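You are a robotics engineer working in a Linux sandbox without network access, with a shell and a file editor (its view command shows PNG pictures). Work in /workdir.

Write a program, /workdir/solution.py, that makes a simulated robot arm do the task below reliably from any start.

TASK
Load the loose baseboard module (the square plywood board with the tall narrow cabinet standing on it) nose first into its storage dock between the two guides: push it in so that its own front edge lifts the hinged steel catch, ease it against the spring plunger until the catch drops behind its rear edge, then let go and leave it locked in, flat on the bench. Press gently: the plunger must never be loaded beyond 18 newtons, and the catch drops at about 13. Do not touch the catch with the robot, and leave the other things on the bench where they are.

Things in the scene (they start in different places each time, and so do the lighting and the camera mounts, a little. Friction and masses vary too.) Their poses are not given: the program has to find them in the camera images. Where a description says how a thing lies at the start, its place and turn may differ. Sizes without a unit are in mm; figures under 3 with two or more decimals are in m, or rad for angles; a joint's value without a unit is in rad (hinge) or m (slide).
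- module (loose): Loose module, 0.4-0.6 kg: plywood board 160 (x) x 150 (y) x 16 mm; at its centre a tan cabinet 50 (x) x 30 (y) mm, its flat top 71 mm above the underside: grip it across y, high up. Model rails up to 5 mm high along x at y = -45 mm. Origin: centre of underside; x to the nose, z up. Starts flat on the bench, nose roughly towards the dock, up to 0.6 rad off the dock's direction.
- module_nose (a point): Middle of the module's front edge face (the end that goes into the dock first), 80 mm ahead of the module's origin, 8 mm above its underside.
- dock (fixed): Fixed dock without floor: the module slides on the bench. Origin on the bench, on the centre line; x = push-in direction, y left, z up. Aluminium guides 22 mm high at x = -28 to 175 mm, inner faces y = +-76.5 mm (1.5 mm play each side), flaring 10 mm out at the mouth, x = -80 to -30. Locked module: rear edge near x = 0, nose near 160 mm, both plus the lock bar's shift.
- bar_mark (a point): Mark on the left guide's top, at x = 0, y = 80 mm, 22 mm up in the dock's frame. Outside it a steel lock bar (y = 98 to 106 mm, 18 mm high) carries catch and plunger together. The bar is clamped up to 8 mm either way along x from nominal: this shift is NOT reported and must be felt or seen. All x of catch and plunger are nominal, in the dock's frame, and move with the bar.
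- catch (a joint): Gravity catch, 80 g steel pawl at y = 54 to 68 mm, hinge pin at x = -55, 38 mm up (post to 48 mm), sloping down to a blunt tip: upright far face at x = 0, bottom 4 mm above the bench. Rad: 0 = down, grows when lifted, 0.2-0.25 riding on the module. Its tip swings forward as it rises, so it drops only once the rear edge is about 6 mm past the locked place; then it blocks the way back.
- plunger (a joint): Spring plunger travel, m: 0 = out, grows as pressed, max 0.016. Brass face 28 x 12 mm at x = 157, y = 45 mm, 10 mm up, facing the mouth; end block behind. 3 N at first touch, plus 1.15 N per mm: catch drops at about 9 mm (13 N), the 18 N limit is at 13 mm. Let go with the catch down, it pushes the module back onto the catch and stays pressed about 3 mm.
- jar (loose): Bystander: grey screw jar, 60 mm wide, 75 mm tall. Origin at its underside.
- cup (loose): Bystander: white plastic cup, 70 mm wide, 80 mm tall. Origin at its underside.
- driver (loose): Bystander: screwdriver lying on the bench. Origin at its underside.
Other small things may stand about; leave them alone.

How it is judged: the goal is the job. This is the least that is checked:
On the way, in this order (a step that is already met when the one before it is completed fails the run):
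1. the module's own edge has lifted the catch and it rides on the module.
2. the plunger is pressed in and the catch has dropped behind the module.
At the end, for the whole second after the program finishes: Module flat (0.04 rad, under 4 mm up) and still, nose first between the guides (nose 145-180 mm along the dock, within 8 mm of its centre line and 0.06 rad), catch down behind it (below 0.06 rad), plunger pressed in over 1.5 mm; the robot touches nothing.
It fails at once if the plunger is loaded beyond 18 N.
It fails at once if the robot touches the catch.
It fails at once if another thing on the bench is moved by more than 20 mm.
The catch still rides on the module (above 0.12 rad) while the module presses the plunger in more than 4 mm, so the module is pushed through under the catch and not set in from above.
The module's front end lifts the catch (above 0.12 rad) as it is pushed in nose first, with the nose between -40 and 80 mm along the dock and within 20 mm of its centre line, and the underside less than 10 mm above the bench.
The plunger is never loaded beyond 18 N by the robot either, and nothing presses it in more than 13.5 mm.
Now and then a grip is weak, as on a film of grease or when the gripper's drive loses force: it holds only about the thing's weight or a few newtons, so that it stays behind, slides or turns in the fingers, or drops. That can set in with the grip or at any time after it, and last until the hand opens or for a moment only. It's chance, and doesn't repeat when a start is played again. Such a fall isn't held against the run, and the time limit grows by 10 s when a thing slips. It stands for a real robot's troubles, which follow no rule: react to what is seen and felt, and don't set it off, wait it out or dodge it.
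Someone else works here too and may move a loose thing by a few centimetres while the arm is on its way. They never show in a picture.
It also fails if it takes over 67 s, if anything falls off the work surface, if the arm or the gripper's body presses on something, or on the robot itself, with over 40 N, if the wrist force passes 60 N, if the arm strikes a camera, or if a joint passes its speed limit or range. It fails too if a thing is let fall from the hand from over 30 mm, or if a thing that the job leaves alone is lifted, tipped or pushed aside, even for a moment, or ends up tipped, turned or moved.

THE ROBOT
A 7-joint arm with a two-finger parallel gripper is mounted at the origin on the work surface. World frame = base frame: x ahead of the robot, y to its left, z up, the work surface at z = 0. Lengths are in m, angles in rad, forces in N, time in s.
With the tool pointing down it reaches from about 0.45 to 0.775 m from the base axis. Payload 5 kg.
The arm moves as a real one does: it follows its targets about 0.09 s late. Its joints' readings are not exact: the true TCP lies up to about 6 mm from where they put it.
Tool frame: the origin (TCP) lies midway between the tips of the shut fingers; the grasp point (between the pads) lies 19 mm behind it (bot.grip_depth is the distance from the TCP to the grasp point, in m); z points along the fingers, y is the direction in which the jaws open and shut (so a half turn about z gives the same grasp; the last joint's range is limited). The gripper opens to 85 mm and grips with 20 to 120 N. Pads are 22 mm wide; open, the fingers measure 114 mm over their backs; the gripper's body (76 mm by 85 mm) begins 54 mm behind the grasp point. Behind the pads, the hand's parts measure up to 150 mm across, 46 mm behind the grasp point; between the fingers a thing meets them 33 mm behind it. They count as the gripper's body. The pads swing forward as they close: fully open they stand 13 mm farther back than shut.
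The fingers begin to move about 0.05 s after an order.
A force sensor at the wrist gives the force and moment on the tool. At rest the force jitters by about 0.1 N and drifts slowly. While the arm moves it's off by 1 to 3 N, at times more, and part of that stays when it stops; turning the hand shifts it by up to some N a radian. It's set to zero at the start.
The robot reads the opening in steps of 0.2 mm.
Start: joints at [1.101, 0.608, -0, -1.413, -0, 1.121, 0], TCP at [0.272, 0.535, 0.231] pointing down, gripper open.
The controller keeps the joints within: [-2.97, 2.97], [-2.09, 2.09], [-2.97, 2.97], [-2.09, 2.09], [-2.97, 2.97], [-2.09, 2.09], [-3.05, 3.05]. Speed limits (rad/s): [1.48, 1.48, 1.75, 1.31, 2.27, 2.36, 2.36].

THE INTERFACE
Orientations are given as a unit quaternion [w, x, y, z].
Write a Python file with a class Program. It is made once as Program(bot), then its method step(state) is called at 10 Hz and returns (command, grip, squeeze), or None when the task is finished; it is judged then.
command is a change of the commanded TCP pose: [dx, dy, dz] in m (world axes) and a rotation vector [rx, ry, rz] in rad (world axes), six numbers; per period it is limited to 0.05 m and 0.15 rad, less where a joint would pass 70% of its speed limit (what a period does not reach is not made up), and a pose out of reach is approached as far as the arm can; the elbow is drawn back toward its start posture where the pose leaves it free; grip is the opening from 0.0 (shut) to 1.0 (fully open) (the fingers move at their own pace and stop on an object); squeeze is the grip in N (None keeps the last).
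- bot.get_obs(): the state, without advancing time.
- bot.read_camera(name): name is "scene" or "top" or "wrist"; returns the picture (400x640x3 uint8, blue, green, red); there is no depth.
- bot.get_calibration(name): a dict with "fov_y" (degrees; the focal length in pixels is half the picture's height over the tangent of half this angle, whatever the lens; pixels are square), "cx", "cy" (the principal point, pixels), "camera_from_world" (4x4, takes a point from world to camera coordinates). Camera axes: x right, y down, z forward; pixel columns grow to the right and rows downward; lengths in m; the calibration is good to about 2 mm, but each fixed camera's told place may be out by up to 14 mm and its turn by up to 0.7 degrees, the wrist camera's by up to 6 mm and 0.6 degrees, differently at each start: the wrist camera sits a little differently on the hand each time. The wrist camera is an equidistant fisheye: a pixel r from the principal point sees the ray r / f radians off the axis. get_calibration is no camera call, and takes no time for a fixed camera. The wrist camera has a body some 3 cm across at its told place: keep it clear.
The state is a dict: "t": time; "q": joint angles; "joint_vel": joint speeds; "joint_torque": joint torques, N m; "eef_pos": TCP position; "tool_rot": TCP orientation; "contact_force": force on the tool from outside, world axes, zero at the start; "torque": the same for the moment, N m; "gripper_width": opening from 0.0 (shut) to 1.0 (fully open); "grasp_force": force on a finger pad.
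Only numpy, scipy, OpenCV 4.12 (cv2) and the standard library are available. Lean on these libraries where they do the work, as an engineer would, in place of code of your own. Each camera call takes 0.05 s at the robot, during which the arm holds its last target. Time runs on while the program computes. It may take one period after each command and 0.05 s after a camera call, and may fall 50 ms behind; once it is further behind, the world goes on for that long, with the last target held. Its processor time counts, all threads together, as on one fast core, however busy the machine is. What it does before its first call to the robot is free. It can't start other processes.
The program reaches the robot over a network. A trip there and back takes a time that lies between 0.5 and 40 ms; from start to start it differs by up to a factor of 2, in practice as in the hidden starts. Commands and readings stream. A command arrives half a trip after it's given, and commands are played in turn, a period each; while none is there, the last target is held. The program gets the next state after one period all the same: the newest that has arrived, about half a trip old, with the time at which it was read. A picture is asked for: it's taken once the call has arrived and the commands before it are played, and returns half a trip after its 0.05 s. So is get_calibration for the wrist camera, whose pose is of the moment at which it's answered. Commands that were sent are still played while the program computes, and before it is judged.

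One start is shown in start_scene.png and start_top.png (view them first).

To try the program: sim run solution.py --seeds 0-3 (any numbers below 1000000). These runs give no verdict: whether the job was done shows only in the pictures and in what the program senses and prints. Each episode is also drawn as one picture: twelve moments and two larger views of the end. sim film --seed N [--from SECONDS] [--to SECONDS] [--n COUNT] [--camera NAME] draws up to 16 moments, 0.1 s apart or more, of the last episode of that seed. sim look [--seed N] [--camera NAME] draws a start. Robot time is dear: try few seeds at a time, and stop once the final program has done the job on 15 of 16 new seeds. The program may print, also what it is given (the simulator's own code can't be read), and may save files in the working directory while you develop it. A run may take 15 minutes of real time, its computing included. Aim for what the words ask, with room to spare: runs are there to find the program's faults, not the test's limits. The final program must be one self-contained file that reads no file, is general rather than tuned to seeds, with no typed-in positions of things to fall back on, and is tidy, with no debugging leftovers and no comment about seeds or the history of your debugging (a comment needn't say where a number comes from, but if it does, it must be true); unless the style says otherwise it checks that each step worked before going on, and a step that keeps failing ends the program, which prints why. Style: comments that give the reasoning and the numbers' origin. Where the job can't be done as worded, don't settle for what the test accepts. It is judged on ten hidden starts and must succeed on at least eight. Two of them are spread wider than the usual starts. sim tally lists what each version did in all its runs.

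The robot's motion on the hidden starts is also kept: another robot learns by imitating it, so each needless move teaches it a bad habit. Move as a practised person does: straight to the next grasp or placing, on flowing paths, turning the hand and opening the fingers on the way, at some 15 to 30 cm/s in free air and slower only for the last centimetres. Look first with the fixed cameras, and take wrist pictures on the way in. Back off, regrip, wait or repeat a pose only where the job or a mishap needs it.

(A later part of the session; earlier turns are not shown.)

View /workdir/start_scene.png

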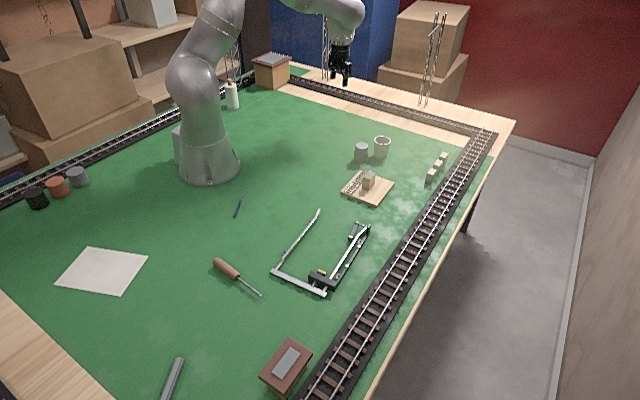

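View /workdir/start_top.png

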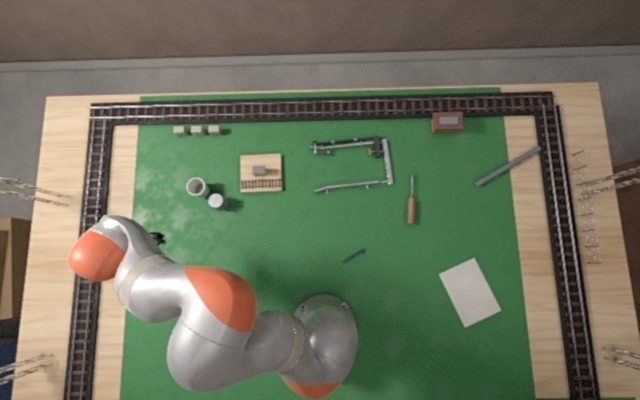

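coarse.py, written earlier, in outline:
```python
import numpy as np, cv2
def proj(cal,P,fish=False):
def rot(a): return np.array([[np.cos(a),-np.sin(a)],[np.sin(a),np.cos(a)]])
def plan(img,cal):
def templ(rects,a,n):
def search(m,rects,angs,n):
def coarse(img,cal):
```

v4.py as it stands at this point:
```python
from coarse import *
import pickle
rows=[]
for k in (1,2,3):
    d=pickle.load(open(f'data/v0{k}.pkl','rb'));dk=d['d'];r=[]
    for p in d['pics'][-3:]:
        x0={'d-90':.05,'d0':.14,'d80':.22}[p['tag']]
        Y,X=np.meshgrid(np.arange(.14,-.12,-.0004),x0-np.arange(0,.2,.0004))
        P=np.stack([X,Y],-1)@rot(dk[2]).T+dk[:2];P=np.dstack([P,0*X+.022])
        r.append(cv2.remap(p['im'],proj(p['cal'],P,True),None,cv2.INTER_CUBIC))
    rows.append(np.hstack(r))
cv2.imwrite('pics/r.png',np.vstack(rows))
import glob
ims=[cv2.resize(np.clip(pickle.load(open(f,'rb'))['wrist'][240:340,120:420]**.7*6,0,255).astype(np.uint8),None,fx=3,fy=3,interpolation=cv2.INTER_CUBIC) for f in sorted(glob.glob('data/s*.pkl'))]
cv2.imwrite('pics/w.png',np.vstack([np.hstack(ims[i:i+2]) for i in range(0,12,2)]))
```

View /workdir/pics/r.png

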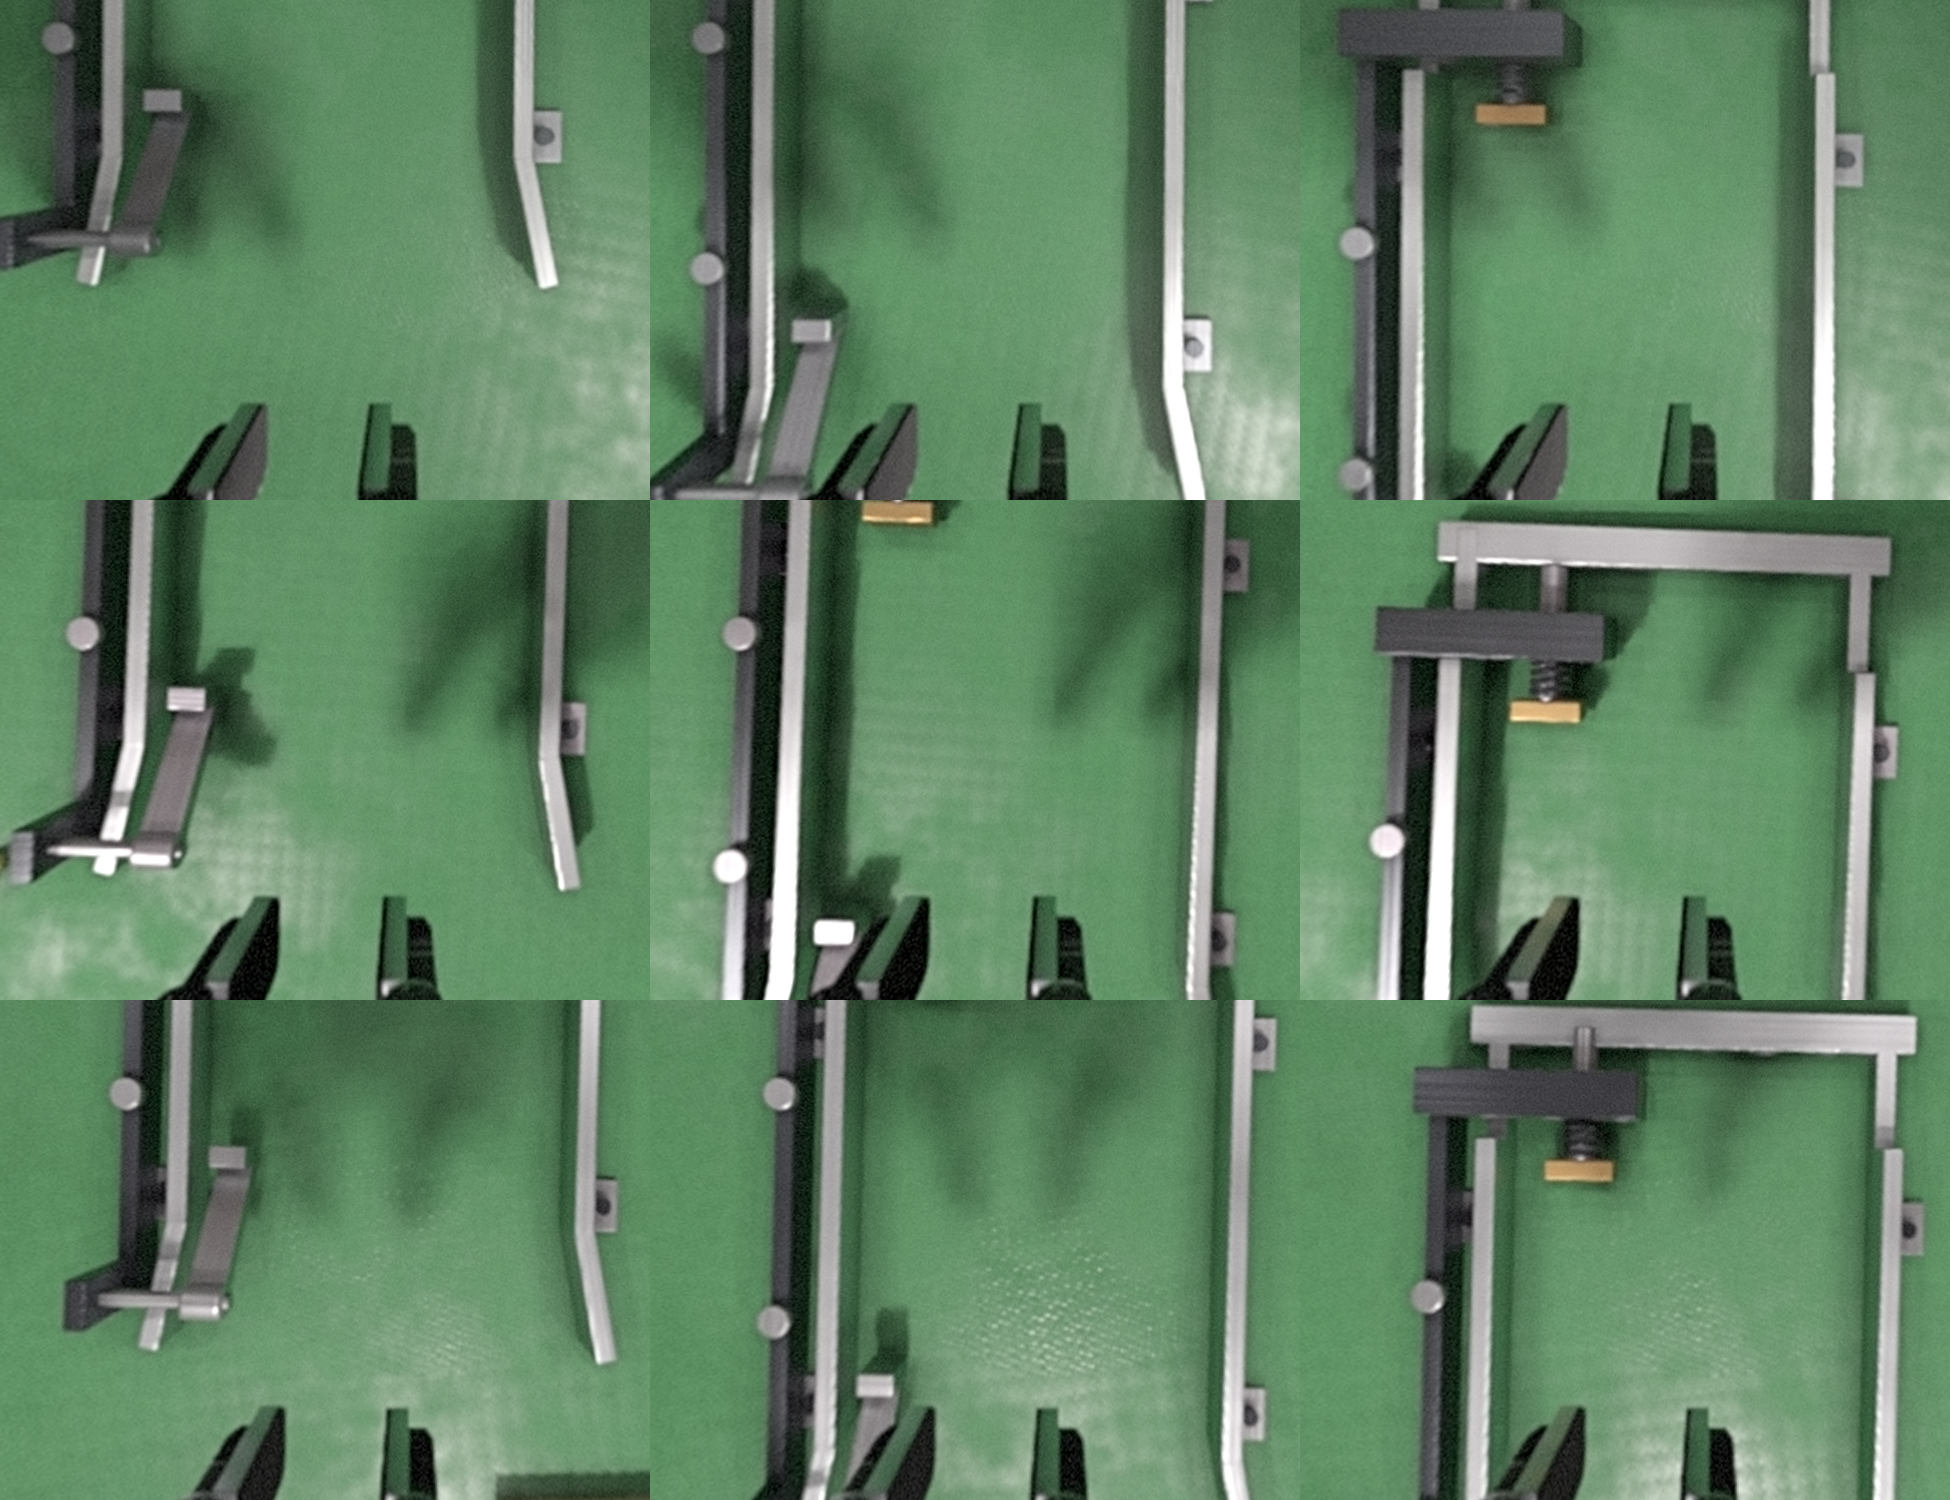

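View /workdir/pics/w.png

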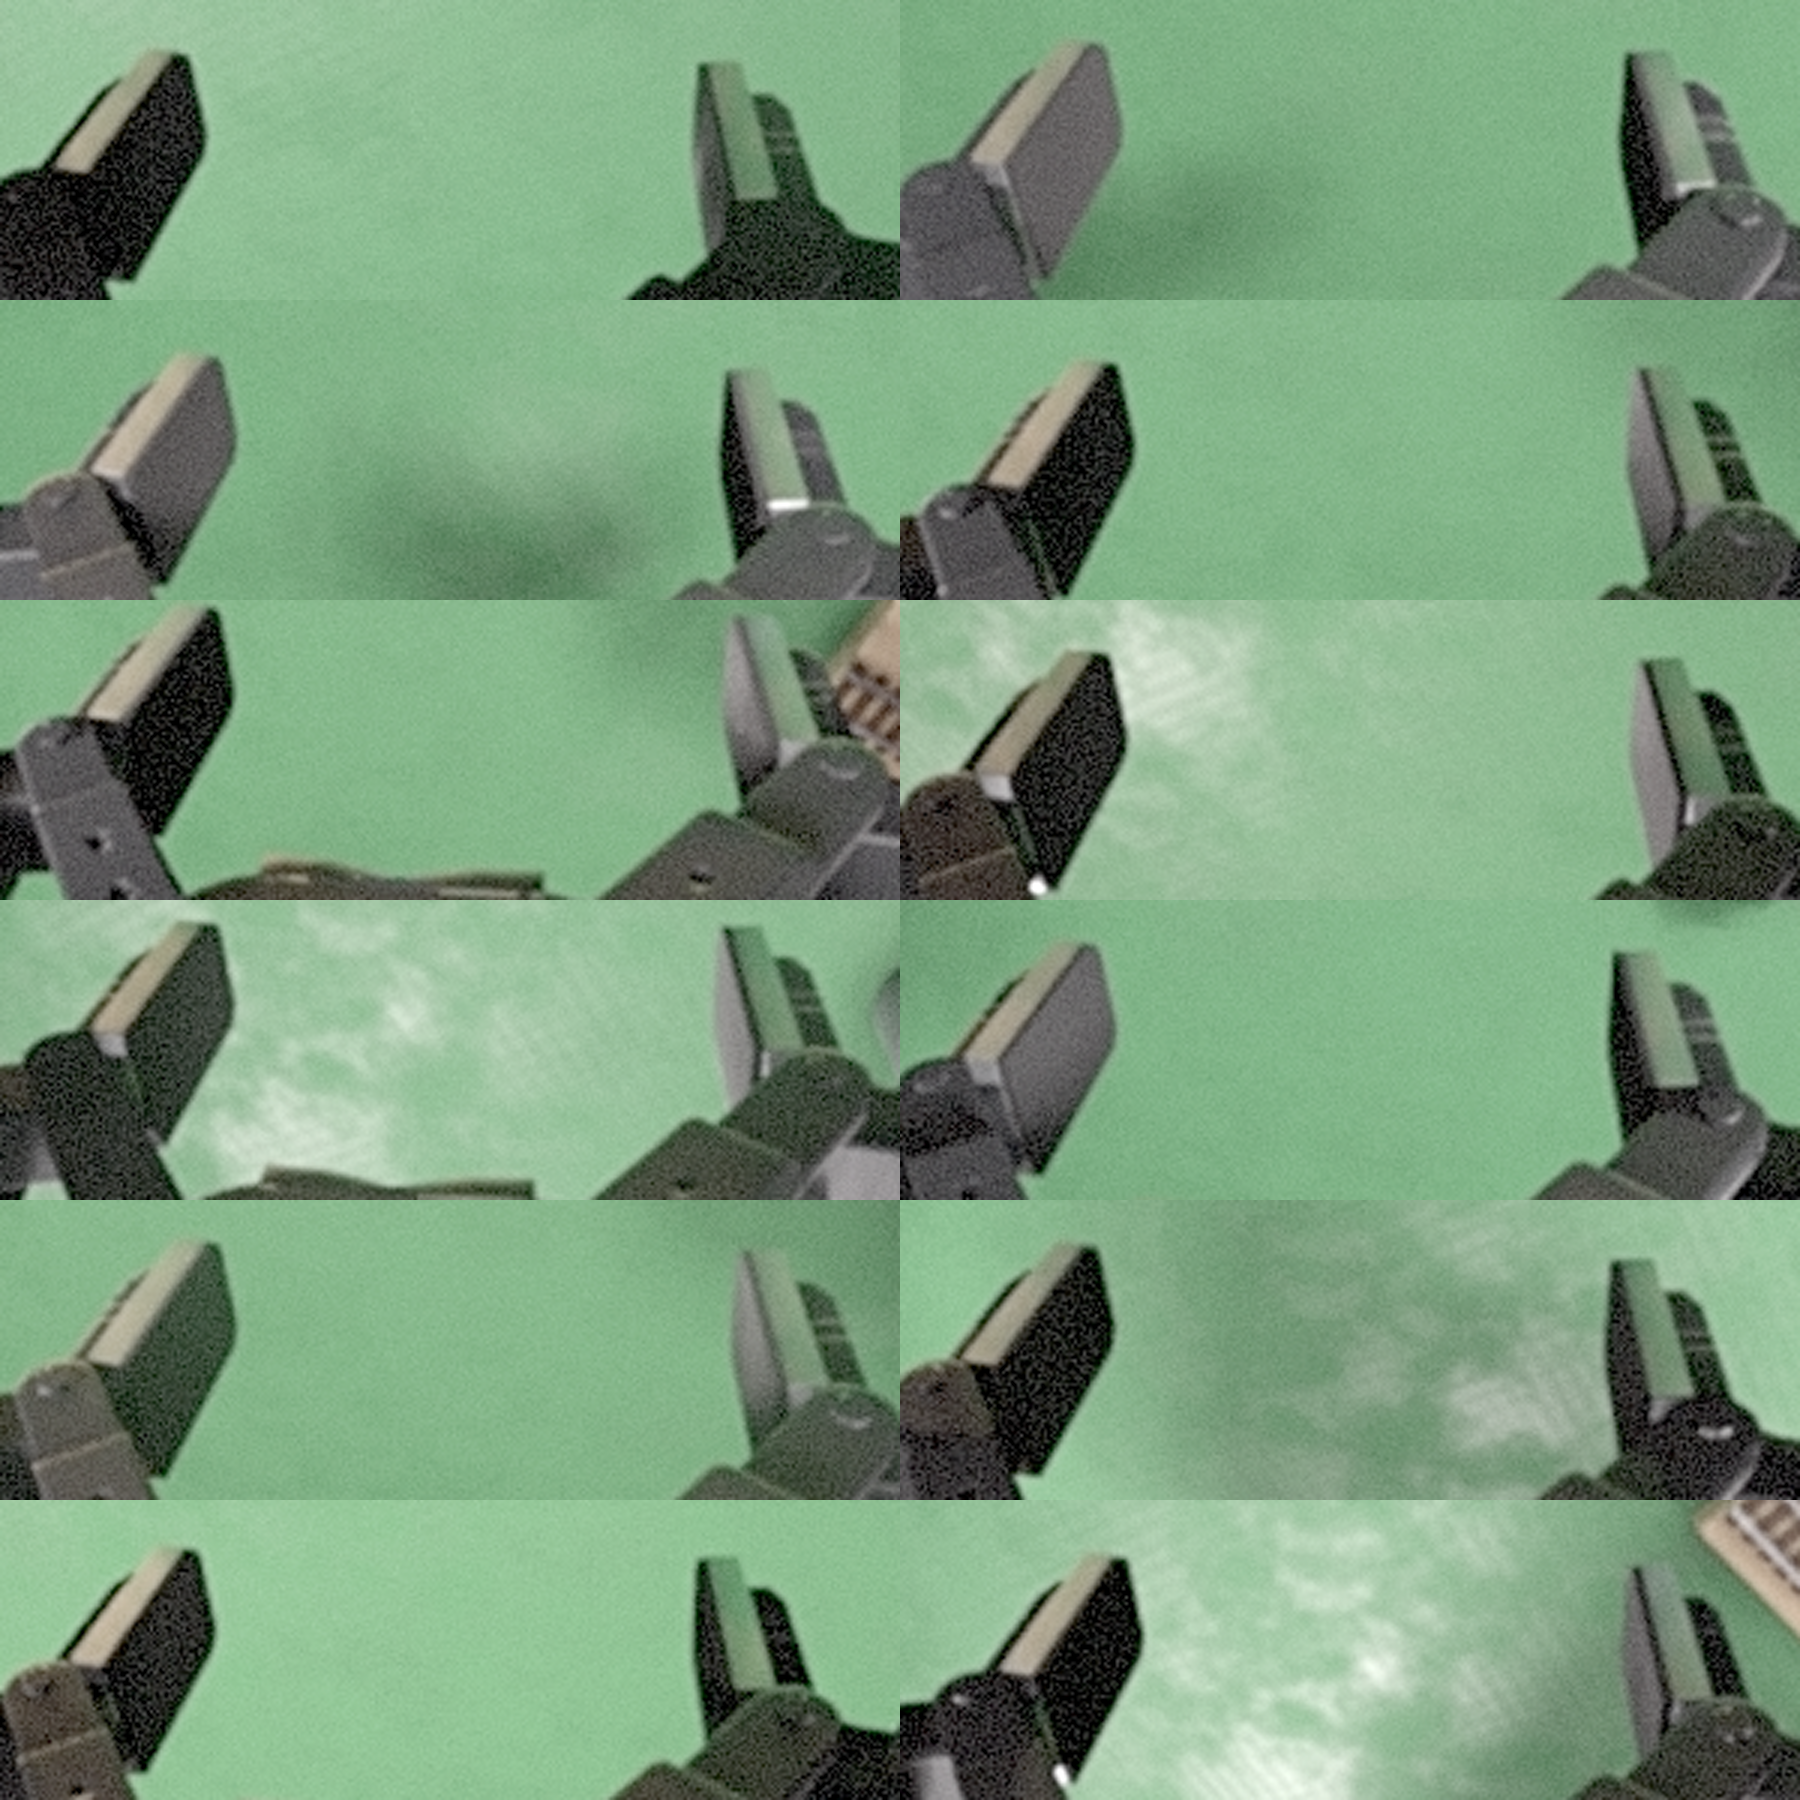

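```bash
cd /workdir; cat > p1_vision.py <<'E'
"""Load the baseboard module into its dock.

The top camera gives the first guess. The wrist camera, turned to lead the hand, then sees the
module's nose, the guides and the plunger in the same pictures, so the errors of the camera's mount
and of the arm drop out of the measures that matter. The wrist force guards every move.

Units are m, rad, N and s; shapes are written in mm. A "pose" is (x, y, z, yaw) with the tool down.
"""
import itertools

import cv2
import numpy as np
from scipy.interpolate import PchipInterpolator
from scipy.spatial.transform import Rotation

cv2.setNumThreads(1)  # all threads' time counts, so more of them gain nothing

MM = 1e-3
DT = 0.1

# ---------------------------------------------------------------------------------- geometry


def turn(yaw):
    return np.array([[np.cos(yaw), -np.sin(yaw)], [np.sin(yaw), np.cos(yaw)]])


def wrap(angle):
    return (angle + np.pi) % (2 * np.pi) - np.pi


def rigid(shift, rotvec=(0, 0, 0)):
    frame = np.eye(4)
    frame[:3, :3] = cv2.Rodrigues(np.array(rotvec, float))[0]
    frame[:3, 3] = shift
    return frame


def flat(x, y, yaw):
    return rigid((x, y, 0), (0, 0, yaw))


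def pose_of(frame):
    return np.r_[frame[:3, 3], np.arctan2(frame[1, 0], frame[0, 0])]


def tool_frame(state):
    return rigid(state["eef_pos"], Rotation.from_quat(np.roll(state["tool_rot"], -1)).as_rotvec())


def apply(frame, points):
    return points @ frame[:3, :3].T + frame[:3, 3]


def project(lens, points, fisheye):
    """Pixels of points given in the camera's frame."""
    focal = 200 / np.tan(np.radians(lens["fov_y"]) / 2)
    radius = np.hypot(points[..., 0], points[..., 1]) + 1e-9
    scale = np.arctan2(radius, points[..., 2]) / radius if fisheye else 1 / points[..., 2]
    return points[..., :2] * (focal * scale)[..., None] + (lens["cx"], lens["cy"])


def sample(image, pixels):
    return cv2.remap(image, pixels.astype(np.float32), None, cv2.INTER_LINEAR,
                     borderMode=cv2.BORDER_REPLICATE)


class Grid:
    """Square cells on a level plane of some frame; rows run along y, columns along x."""

    def __init__(self, low, high, cell, z):
        self.low, self.cell = np.array(low, float), cell
        x, y = np.meshgrid(np.arange(low[0], high[0], cell), np.arange(low[1], high[1], cell))
        self.points = np.dstack([x, y, np.full_like(x, z)]).astype(np.float32)

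    def cells(self, xy):
        return (xy - self.low) / self.cell

    def match(self, image, shape, yaws):
        """Best (score, x, y, yaw) of a shape: rectangles (x0, x1, y0, y1, weight), drawn in turn."""
        reach = max(np.hypot(x, y) for r in shape for x in r[:2] for y in r[2:4]) * MM
        half, fine = int(reach / self.cell) + 2, 3
        size = 2 * half + 1
        best = (-np.inf,)
        for yaw in yaws:
            mask = np.zeros((size * fine, size * fine), np.float32)
            for x0, x1, y0, y1, weight in shape:
                corners = np.array([[x0, y0], [x1, y0], [x1, y1], [x0, y1]]) * MM @ turn(yaw).T
                corners = (corners / self.cell + size / 2) * fine - 0.5
                cv2.fillConvexPoly(mask, np.int32(np.round(corners * 16)), weight, cv2.LINE_8, 4)
            mask = cv2.resize(mask, (size, size), interpolation=cv2.INTER_AREA)
            scores = cv2.filter2D(image, -1, mask / mask[mask > 0].sum(), borderType=cv2.BORDER_CONSTANT)
            _, score, _, cell = cv2.minMaxLoc(scores)
            best = max(best, (score, *(self.low + np.array(cell) * self.cell), yaw))
        return best


# ------------------------------------------------------------------------------ what is seen
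# Sizes are the task's, except these, measured in wrist pictures: the guides' tops and the brass
# are 8 mm across, the guides' feet lie at x = -31 to -9 and 129 to 151, and the dock's cross
# bar at x = 213 to 229.

BOARD_SHAPE = [(-95, 95, -90, 90, -1), (-80, 80, -75, 75, 1)]
DOCK_SHAPE = [(-100, 245, -110, 130, -0.4), (-80, 215, -86, -77, 1), (-80, 215, 77, 86, 1),
              (-60, 195, 86, 106, 1), (213, 229, -88, 88, 1), (180, 198, 25, 100, 1)]


def colours(picture):
    """Colour ratios, which shadows hardly change, and the brightness of bare metal."""
    b, g, r = cv2.split(cv2.GaussianBlur(picture.astype(np.float32), (0, 0), 0.8))
    total = b + g + r + 30
    return {"tan": (r - b) / total * 400, "green": (2 * g - r - b) / total,
            "metal": np.minimum(r, b) - np.abs(r - b), "mat": -g}


def edge(start, end, normal, count, body, colour):
    """Points along a straight edge; the colour's value falls from the body outwards."""
    start, end = np.array(start) * MM, np.array(end) * MM
    along = (end - start) / np.linalg.norm(end - start)
    return [(p, along, np.array(normal, float), body, colour) for p in np.linspace(start, end, count)]


def box_outline(x0, x1, y0, y1, z0, z1, eye, body, spacing):
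    """A box's outline from above: a side that faces the eye ends at its foot, not at its top."""
    rows = []
    for x, sign in ((x0, -1), (x1, 1)):
        z = z0 if sign * (eye[0] / MM - x) > 0 else z1
        rows += edge((x, y0 + 2, z), (x, y1 - 2, z), (sign, 0, 0), int((y1 - y0) / spacing), body, "tan")
    for y, sign in ((y0, -1), (y1, 1)):
        z = z0 if sign * (eye[1] / MM - y) > 0 else z1
        rows += edge((x0 + 2, y, z), (x1 - 2, y, z), (0, sign, 0), int((x1 - x0) / spacing), body, "tan")
    return rows


def dock_edges():
    rows = []
    for side in (-1, 1):
        for y, out in ((76.5, -side), (84.5, side)):
            rows += edge((-25, side * y, 22), (170, side * y, 22), (0, out, 0), 30, "dock", "metal")
            rows += edge((-77, side * (y + 9.4), 22), (-33, side * (y + 0.6), 22), (0, out, 0), 10,
                         "dock", "metal")
        rows += edge((-80, side * 88.5, 22), (-79.2, side * 92.5, 22), (-1, 0, 0), 4, "dock", "metal")
    for x, out in ((-31, -1), (-9, 1), (129, -1), (151, 1)):
        rows += edge((x, -100, 3), (x, -96, 3), (out, 0, 0), 4, "dock", "metal")
    return rows


def pad_edges():
    """Tip and far side of the open pads' inner faces, which stand dark against the mat."""
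    rows = []
    for y in (-42.5, 42.5):
        rows += edge((-8, y, -13), (8, y, -13), (0, 0, 1), 8, "hand", "mat")
        rows += edge((-11, y, -16), (-11, y, -34), (-1, 0, 0), 8, "hand", "mat")
    return rows


DOCK_EDGES, PAD_EDGES = dock_edges(), pad_edges()

# Where the wrist camera sees past the gripper, with a margin for the mount's error.
CLEAR = np.zeros((400, 640), np.float32)
CLEAR[4:-4, 4:-4] = 1
cv2.fillPoly(CLEAR, [np.int32([(0, 400), (0, 330), (70, 280), (160, 232), (395, 232), (475, 295),
                               (510, 400)])], 0)


class Scene:
    """What is known of the scene: an iterated Kalman filter on edges in the wrist pictures."""

    MOUNT, HAND, MODULE, DOCK, BAR = slice(0, 6), slice(6, 12), slice(12, 18), slice(18, 21), 21

    def __init__(self, lens, tool, module, dock):
        self.lens, self.tool = lens, tool
        self.mount = np.linalg.inv(lens["camera_from_world"] @ tool)
        self.module, self.held = flat(*module), False
        self.x = np.zeros(22)
        self.x[self.DOCK] = dock
        # Spreads follow the task's error bounds: mount 6 mm and 0.6 degrees, arm 6 mm, bar 8 mm.
        spread = np.r_[[3 * MM] * 3, [0.006] * 3, [3 * MM] * 3, [0.003] * 3,
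                       5 * MM, 5 * MM, 0, 0, 0, 0.03, 5 * MM, 5 * MM, 0.02, 6 * MM]
        self.cov = np.diag(spread ** 2 + 1e-12)
        for axis in (0, 1):  # the top camera's error, up to some 30 mm, is common to module and dock
            both = [self.MODULE.start + axis, self.DOCK.start + axis]
            self.cov[np.ix_(both, both)] += (15 * MM) ** 2

    def frames(self, x=None):
        x = self.x if x is None else x

        def nudged(frame, error):
            moved = rigid((0, 0, 0), error[3:]) @ frame
            moved[:3, 3] = frame[:3, 3] + error[:3]
            return moved

        hand, module = nudged(self.tool, x[self.HAND]), nudged(self.module, x[self.MODULE])
        dock = flat(*x[self.DOCK])
        return {"hand": hand, "camera": hand @ self.mount @ rigid(x[:3], x[3:6]), "dock": dock,
                "module": hand @ module if self.held else module, "bar": dock @ rigid((x[self.BAR], 0, 0))}

    def between(self, parent, child):
        frames = self.frames()
        return np.linalg.inv(frames[parent]) @ frames[child]

    def loosen(self, part, spread):
        index = np.arange(len(self.x))[part]
        self.cov[index, index] += np.square(spread)

    def move_hand(self, tool, doubt=0.0):
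        """The arm's error drifts slowly along its way; doubt is that of the picture's moment."""
        way = np.linalg.norm(tool[:3, 3] - self.tool[:3, 3])
        swing = abs(wrap(pose_of(tool)[3] - pose_of(self.tool)[3]))
        self.loosen(self.HAND, np.r_[[0.2 * MM + 0.01 * way + doubt] * 2, 0.2 * MM + 0.005 * way + doubt,
                                     [0.0005 + 0.005 * way] * 2, 0.0005 + 0.005 * way + 0.004 * swing])
        self.tool = tool

    def place_module(self, frame, held, spread):
        """Start the module's estimate anew, in the hand's frame if it is held."""
        self.module = np.linalg.inv(self.frames()["hand"]) @ frame if held else frame
        self.held = held
        self.x[self.MODULE] = self.cov[self.MODULE] = self.cov[:, self.MODULE] = 0
        self.loosen(self.MODULE, np.array(spread) + 1e-6)

    def plan_view(self, image, grid, frame):
        """A wrist picture laid out on a grid in some frame, and which cells it truly shows."""
        view = (np.linalg.inv(self.frames()["camera"]) @ frame).astype(np.float32)
        pixels = project(self.lens, apply(view, grid.points), True)
        return sample(image, pixels), sample(CLEAR, pixels) > 0.99

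    def pixels(self, x, points, bodies):
        frames = self.frames(x)
        view = np.linalg.inv(frames["camera"])
        seen = np.empty_like(points)
        for body, rows in bodies.items():
            seen[..., rows, :] = apply(view @ frames[body], points[..., rows, :])
        return project(self.lens, seen, True)

    def fit(self, images, rows, ranges):
        """Fit edges, searching ever less far (pixels) across them. Returns the points that agree."""
        points, along, outward, body, colour = map(np.array, zip(*rows))
        bodies = {name: body == name for name in set(body)}
        at, ahead, aside = self.pixels(self.x, np.array([points, points + along * MM, points + outward * MM]),
                                       bodies)
        normal = (ahead - at)[:, ::-1] * (1, -1)
        normal /= np.linalg.norm(normal, axis=1)[:, None]
        normal *= np.sign(np.sum(normal * (aside - at), axis=1))[:, None]
        slopes = np.array([np.sum((self.pixels(self.x + d, points, bodies) - at) * normal, axis=1) / 1e-5
                           for d in np.eye(len(self.x)) * 1e-5]).T
        prior, info = self.x.copy(), np.linalg.inv(self.cov)
        for reach in ranges:
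            at = self.pixels(self.x, points, bodies)
            offsets = np.arange(-reach - 1, reach + 1.1, 0.5)
            line = at[:, None] + normal[:, None] * offsets[:, None]
            profile = np.zeros(line.shape[:2])
            for name in set(colour):
                profile[colour == name] = sample(images[name], line[colour == name])
            fall = profile[:, :-4] - profile[:, 4:]
            peak = np.argmax(fall * np.exp(-0.5 * (offsets[2:-2] / reach) ** 2), axis=1)
            peak = np.clip(peak, 1, fall.shape[1] - 2)
            before, top, after = (fall[np.arange(len(peak)), peak + k] for k in (-1, 0, 1))
            bend = np.maximum(2 * top - before - after, 1e-6)
            miss = offsets[2:-2][peak] + 0.5 * np.clip((after - before) / (2 * bend), -1, 1)
            visible = (sample(CLEAR, at[None])[0] > 0.99) | (body == "hand")
            found = visible & (top > 10) & (np.abs(miss) < reach - 0.5)  # noise falls by 3 or 4
            # Neighbouring points share their errors, so each counts as good to 1 pixel only.
            step = np.zeros_like(prior)
            for scale in np.geomspace(reach, 0.6, 6):
                weight = found / (1 + ((miss - slopes @ step) / scale) ** 2)
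                total = info + slopes.T @ (slopes * weight[:, None])
                step = np.linalg.solve(total, slopes.T @ (weight * miss) + info @ (prior - self.x))
            self.x = self.x + step
        self.cov = np.linalg.inv(total)
        agree = found & (np.abs(miss - slopes @ step) < 1.2)
        self.debug = (at, normal, miss - slopes @ step, found, visible, body, points, outward)
        return {name: (int(agree[rows].sum()), int(visible[rows].sum())) for name, rows in bodies.items()}
E
cat > off.py <<'E'
import pickle,sys,time
from p1_vision import *
from coarse import coarse
np.set_printoptions(precision=1,suppress=True,linewidth=200)
def draw(im,sc):
    im=cv2.resize(im,None,fx=1.5,fy=1.5,interpolation=cv2.INTER_CUBIC);at,n,m,f,v,b=sc.debug[:6]
    for a,mm,ff,vv in zip(at,m,f,v):
        if vv: cv2.circle(im,tuple(np.int32((a*1.5+.25)*16)),16,(255,0,0) if not ff else (0,0,255) if abs(mm)>1.2 else (0,255,255),-1,16,4)
    return im
if __name__=='__main__':
  for k in (1,2,3):
    d=pickle.load(open(f'data/v0{k}.pkl','rb'));P=d['pics'];out=[]
    L=d['log'];print('track',[ (s['eef_pos']-c)*1e3 for s,c in L if np.abs(s['joint_vel']).max()<.02][::3])
    sc=Scene(P[1]['cal'],tool_frame(P[1]['o1']),d['m'],d['d'])
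    for p in P[1:]:
        t=time.time();sc.move_hand(tool_frame(p['o1']));im=colours(p['im'])
        if p['tag'][0]!='d':
            g=Grid((-.16,-.16),(.16,.16),.003,.016);M=sc.frames()['module'];v,ok=sc.plan_view(im['tan'],g,M)
            s,x,y,a=g.match(np.clip((v-20)/15,-1,1)*ok.astype(np.float32),BOARD_SHAPE,np.arange(-.2,.21,.05))
            if p['tag']=='start':
                dl=(M@flat(x,y,a))[:2,3]-M[:2,3];sc.x[12:14]+=dl;sc.x[18:20]+=dl
            else: sc.place_module(M@flat(x,y,a),False,[.005,.005,0,0,0,.03])
            rows=box_outline(-80,80,-75,75,0,16,sc.between('module','camera')[:3,3],'module',5)
            if p['tag']=='start': rows+=PAD_EDGES
            r=sc.fit(im,rows,(14,6,3,3) if p['tag']=='start' else (8,4,3))
        else:
            rows=DOCK_EDGES+box_outline(157,165,31,59,4,16,sc.between('bar','camera')[:3,3],'bar',2.5)
            r=sc.fit(im,rows,(16,8,4,3))
        F=sc.frames();print(p['tag'],r,'mount',sc.x[:6]*1e3,'hand',sc.x[6:12]*1e3,'mod',pose_of(F['module'])[[0,1,3]]*1e3,'dock',sc.x[18:]*1e3,'%.3f'%(time.time()-t))
        out.append(draw(p['im'],sc))
    out=[out[i] for i in (0,1,6,7,8,10)]
    cv2.imwrite(f'pics/o{k}.png',np.vstack([np.hstack(out[i:i+2]) for i in (0,2,4)]))
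E
python3 off.py
```

View /workdir/pics/o1.png

```text
track [array([0., 0., 0.]), array([ 0. , -0. ,  0.9]), array([-0. ,  0. ,  0.2]), array([ 0., -0., -0.]), array([-0., -0., -0.]), array([-0.1,  0.2, -0. ]), array([ 0., -0.,  0.]), array([-0., -0., -0.])]
start {np.str_('hand'): (32, 32), np.str_('module'): (108, 124)} mount [ 4.3 -2.   3.9  0.4 -8.5 -0.8] hand [ 0.2 -0.1 -6.9  1.4  3.4  0. ] mod [  515.4   188.2 -1698.6] dock [  528.4  -120.  -1390.8     0. ] 0.027
mov {np.str_('module'): (107, 120)} mount [ 3.7 -1.8  3.6  1.7 -4.8 -1.1] hand [ 0.   1.8 -7.5 -0.9  5.5  1. ] mod [  510.    170.8 -1755.8] dock [  529.3  -119.  -1390.8     0. ] 0.021
mov {np.str_('module'): (60, 69)} mount [ 3.7 -1.8  3.6  1.7 -4.8 -1.2] hand [ 0.   1.8 -7.5 -0.8  5.5  1.2] mod [  518.5   173.2 -1759.7] dock [  529.3  -119.  -1390.8     0. ] 0.020
mov {np.str_('module'): (116, 124)} mount [ 3.2 -1.7  3.5  2.4 -1.2 -0.5] hand [ 0.7  2.  -9.6 -0.8  6.8  0.5] mod [  525.6   175.7 -1747.5] dock [  530.2  -118.7 -1390.8     0. ] 0.021
h200 {np.str_('module'): (118, 124)} mount [ 3.1 -1.6  3.4  3.  -0.6 -0.6] hand [  0.6   1.6 -10.3  -1.    6.7   0.6] mod [  525.3   181.6 -1698.3] dock [  530.4  -118.6 -1390.8     0. ] 0.021
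h130 {np.str_('module'): (80, 84)} mount [ 3.3 -1.5  3.5  3.3 -1.7 -0.6] hand [ 0.8  1.8 -8.5 -2.2  6.4  0.5] mod [  526.4   182.2 -1697.8] dock [  530.2  -118.6 -1390.8     0. ] 0.021
h090 {np.str_('module'): (72, 77)} mount [ 3.3 -1.5  3.4  3.8 -2.  -0.7] hand [ 0.5  2.  -6.6 -3.1  6.5  0.6] mod [  526.7   182.6 -1699. ] dock [  530.   -118.4 -1390.8     0. ] 0.022
d-170 {np.str_('dock'): (23, 44), np.str_('bar'): (0, 0)} mount [ 3.2 -1.5  3.4  3.7 -1.7 -1. ] hand [-0.2  2.1 -6.7 -2.9  6.5 -0.1] mod [  526.3   182.6 -1699.2] dock [  536.   -118.8 -1393.3     0. ] 0.011
d-90 {np.str_('dock'): (89, 97), np.str_('bar'): (0, 0)} mount [ 3.  -1.4  3.3  5.  -0.1 -1.9] hand [-1.5  1.4 -0.8 -4.3  7.3  3.4] mod [  526.1   182.6 -1694.4] dock [  538.9  -118.3 -1391.4     0. ] 0.009
d0 {np.str_('dock'): (101, 104), np.str_('bar'): (0, 0)} mount [ 2.9 -1.4  3.3  4.7  0.3 -1.8] hand [-1.2  1.  -0.5 -3.6  8.1  3.2] mod [  526.1   182.6 -1694.5] dock [  538.9  -118.4 -1391.6     0. ] 0.011
d80 {np.str_('dock'): (76, 77), np.str_('bar'): (10, 28)} mount [ 2.9 -1.4  3.3  4.7  0.5 -1.8] hand [-1.1  0.9 -0.7 -3.4  8.5  2.9] mod [  526.2   182.6 -1694.7] dock [  538.9  -118.4 -1391.8    -2. ] 0.009
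track [array([0., 0., 0.]), array([ 0. , -0. ,  1.1]), array([-0. , -0. ,  0.3]), array([ 0., -0.,  0.]), array([-0. ,  0.3,  0.1]), array([ 0., -0.,  0.]), array([-0., -0., -0.]), array([-0.1,  1.4, -0. ]), array([-0., -0., -0.])]
start {np.str_('hand'): (32, 32), np.str_('module'): (101, 108)} mount [-0.4  1.   5.1  5.6 -4.2  0. ] hand [ 0.3 -0.1 -5.1  2.   0.8  0.2] mod [  470.3   314.8 -1831.3] dock [  551.2  -116.6 -1510.8     0. ] 0.021
mov {np.str_('module'): (107, 112)} mount [-0.9  0.2  5.2  0.3 -1.2 -0.1] hand [ 0.7  0.5 -8.   1.9  1.2  0.8] mod [  465.6   303.1 -1890. ] dock [  551.2  -116.6 -1510.8     0. ] 0.019
mov {np.str_('module'): (112, 117)} mount [-1.7  0.4  4.9  1.5  4.3  0.4] hand [  0.7   0.6 -11.    0.2   1.5   0.9] mod [  461.3   324.9 -1891. ] dock [  552.4  -116.5 -1510.8     0. ] 0.023
mov {np.str_('module'): (97, 100)} mount [-1.8  0.7  4.9  2.9  4.9  0.7] hand [  0.7   0.8 -11.4  -0.6   2.2  -0.2] mod [  464.6   328.1 -1875. ] dock [  552.5  -116.3 -1510.8     0. ] 0.020
h200 {np.str_('module'): (76, 78)} mount [-1.8  0.7  4.8  3.1  4.9  0.5] hand [  0.5   0.4 -11.3  -0.8   2.4   0.4] mod [  461.8   331.9 -1829.4] dock [  552.4  -116.4 -1510.8     0. ] 0.019
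h130 {np.str_('module'): (65, 66)} mount [-2.   0.7  4.8  3.3  5.9  0.4] hand [ 0.3 -0.1 -9.2 -0.5  4.2  0.6] mod [  462.2   332.5 -1829.1] dock [  552.4  -116.5 -1510.8     0. ] 0.019
h090 {np.str_('module'): (59, 60)} mount [-2.1  0.7  4.7  3.6  6.4  0.4] hand [ 0.1 -0.5 -7.2 -0.5  5.3  0.8] mod [  462.7   332.9 -1828.7] dock [  552.3  -116.6 -1510.8     0. ] 0.019
d-170 {np.str_('dock'): (71, 73), np.str_('bar'): (0, 0)} mount [-2.1  0.9  4.7  5.6  6.4 -0.9] hand [-0.8 -1.1 -2.1 -3.6  5.2  4.2] mod [  462.3   332.6 -1824.6] dock [  556.1  -111.2 -1540.1     0. ] 0.008
d-90 {np.str_('dock'): (118, 118), np.str_('bar'): (0, 0)} mount [-2.1  0.8  4.7  4.6  6.4 -1.2] hand [-1.1 -1.8 -1.4 -2.2  4.7  5.1] mod [  462.3   332.6 -1823.6] dock [  556.3  -111.3 -1539.6     0. ] 0.009
d0 {np.str_('dock'): (99, 99), np.str_('bar'): (18, 28)} mount [-2.2  0.7  4.7  4.3  6.6 -1.1] hand [-1.  -1.7 -1.5 -1.5  4.9  4.9] mod [  462.3   332.6 -1823.8] dock [  556.3  -111.3 -1539.9    -5.9] 0.008
d80 {np.str_('dock'): (55, 55), np.str_('bar'): (13, 28)} mount [-2.3  0.7  4.7  4.2  7.7 -1. ] hand [-0.6 -2.7 -1.6 -0.7  7.   4.6] mod [  462.3   332.6 -1823.8] dock [  556.3  -111.3 -1539.7    -6.5] 0.008
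track [array([0., 0., 0.]), array([ 0., -0.,  0.]), array([0.2, 1.5, 0. ]), array([ 0., -0.,  0.]), array([0. , 0.2, 0. ]), array([ 0., -0.,  0.])]
start {np.str_('hand'): (32, 32), np.str_('module'): (86, 92)} mount [ -0.2  -2.1   0.7   8.4 -10.8  -2.4] hand [ 0.4 -0.2 -6.4  3.   1.7  0. ] mod [  454.7   270.1 -1696.1] dock [  557.5     1.8 -1720.8     0. ] 0.019
mov {np.str_('module'): (119, 124)} mount [-0.6 -2.9  0.8  2.8 -8.1 -2.7] hand [ 0.6  0.2 -9.4  2.6  2.8  0.8] mod [  448.3   252.9 -1763.7] dock [  557.2     1.9 -1720.8     0. ] 0.018
mov {np.str_('module'): (98, 102)} mount [-0.7 -3.   0.8  2.2 -7.5 -2.7] hand [  0.6  -0.2 -10.1   3.    2.4   0.8] mod [  456.1   253.4 -1764.4] dock [  557.4     1.6 -1720.8     0. ] 0.018
mov {np.str_('module'): (115, 124)} mount [-0.6 -2.8  0.8  3.1 -7.8 -2.3] hand [  0.7  -0.3 -10.3   2.1   2.2  -0.7] mod [  461.5   257.1 -1741.1] dock [  557.3     1.6 -1720.8     0. ] 0.019
h200 {np.str_('module'): (89, 92)} mount [-0.6 -2.8  0.8  3.  -7.8 -2.3] hand [  0.9  -0.3 -10.2   2.2   2.3  -0.6] mod [  460.6   261.3 -1692.5] dock [  557.4     1.5 -1720.8     0. ] 0.019
h130 {np.str_('module'): (77, 81)} mount [-0.4 -2.9  0.9  2.9 -9.5 -2.5] hand [ 0.5 -0.6 -8.   1.2  1.6 -0.5] mod [  477.3   252.4 -1692.9] dock [  556.9     1.4 -1720.8     0. ] 0.020
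h090 {np.str_('module'): (71, 74)} mount [ -0.3  -2.8   0.9   3.2 -10.2  -2.6] hand [ 0.1 -0.4 -6.2  0.3  1.3 -0.5] mod [  477.5   253.  -1693.4] dock [  556.6     1.5 -1720.8     0. ] 0.020
d-170 {np.str_('dock'): (20, 54), np.str_('bar'): (0, 0)} mount [ -0.2  -2.9   0.9   2.8 -10.3  -2.3] hand [-0.5  0.  -6.8  0.7  0.8 -2.1] mod [  477.2   253.3 -1695.3] dock [  562.2    -3.1 -1716.3     0. ] 0.009
d-90 {np.str_('dock'): (104, 112), np.str_('bar'): (0, 0)} mount [-0.6 -3.3  1.   1.3 -9.  -5.8] hand [-4.5 -4.5 -1.4  2.  -0.2  8.7] mod [  476.9   252.6 -1681.5] dock [  565.2     5.2 -1737.1     0. ] 0.009
d0 {np.str_('dock'): (108, 109), np.str_('bar'): (0, 0)} mount [-0.7 -3.3  0.9  1.2 -8.4 -5.7] hand [-4.5 -5.2 -0.7  2.5  0.5  8.8] mod [  476.9   252.6 -1681.3] dock [  565.2     5.2 -1736.9     0. ] 0.008
d80 {np.str_('dock'): (65, 65), np.str_('bar'): (16, 28)} mount [-0.7 -3.3  0.9  1.1 -8.4 -5.7] hand [-4.5 -5.2 -0.6  2.7  0.4  8.7] mod [  476.9   252.6 -1681.3] dock [  565.2     5.2 -1736.9     0. ] 0.008
```

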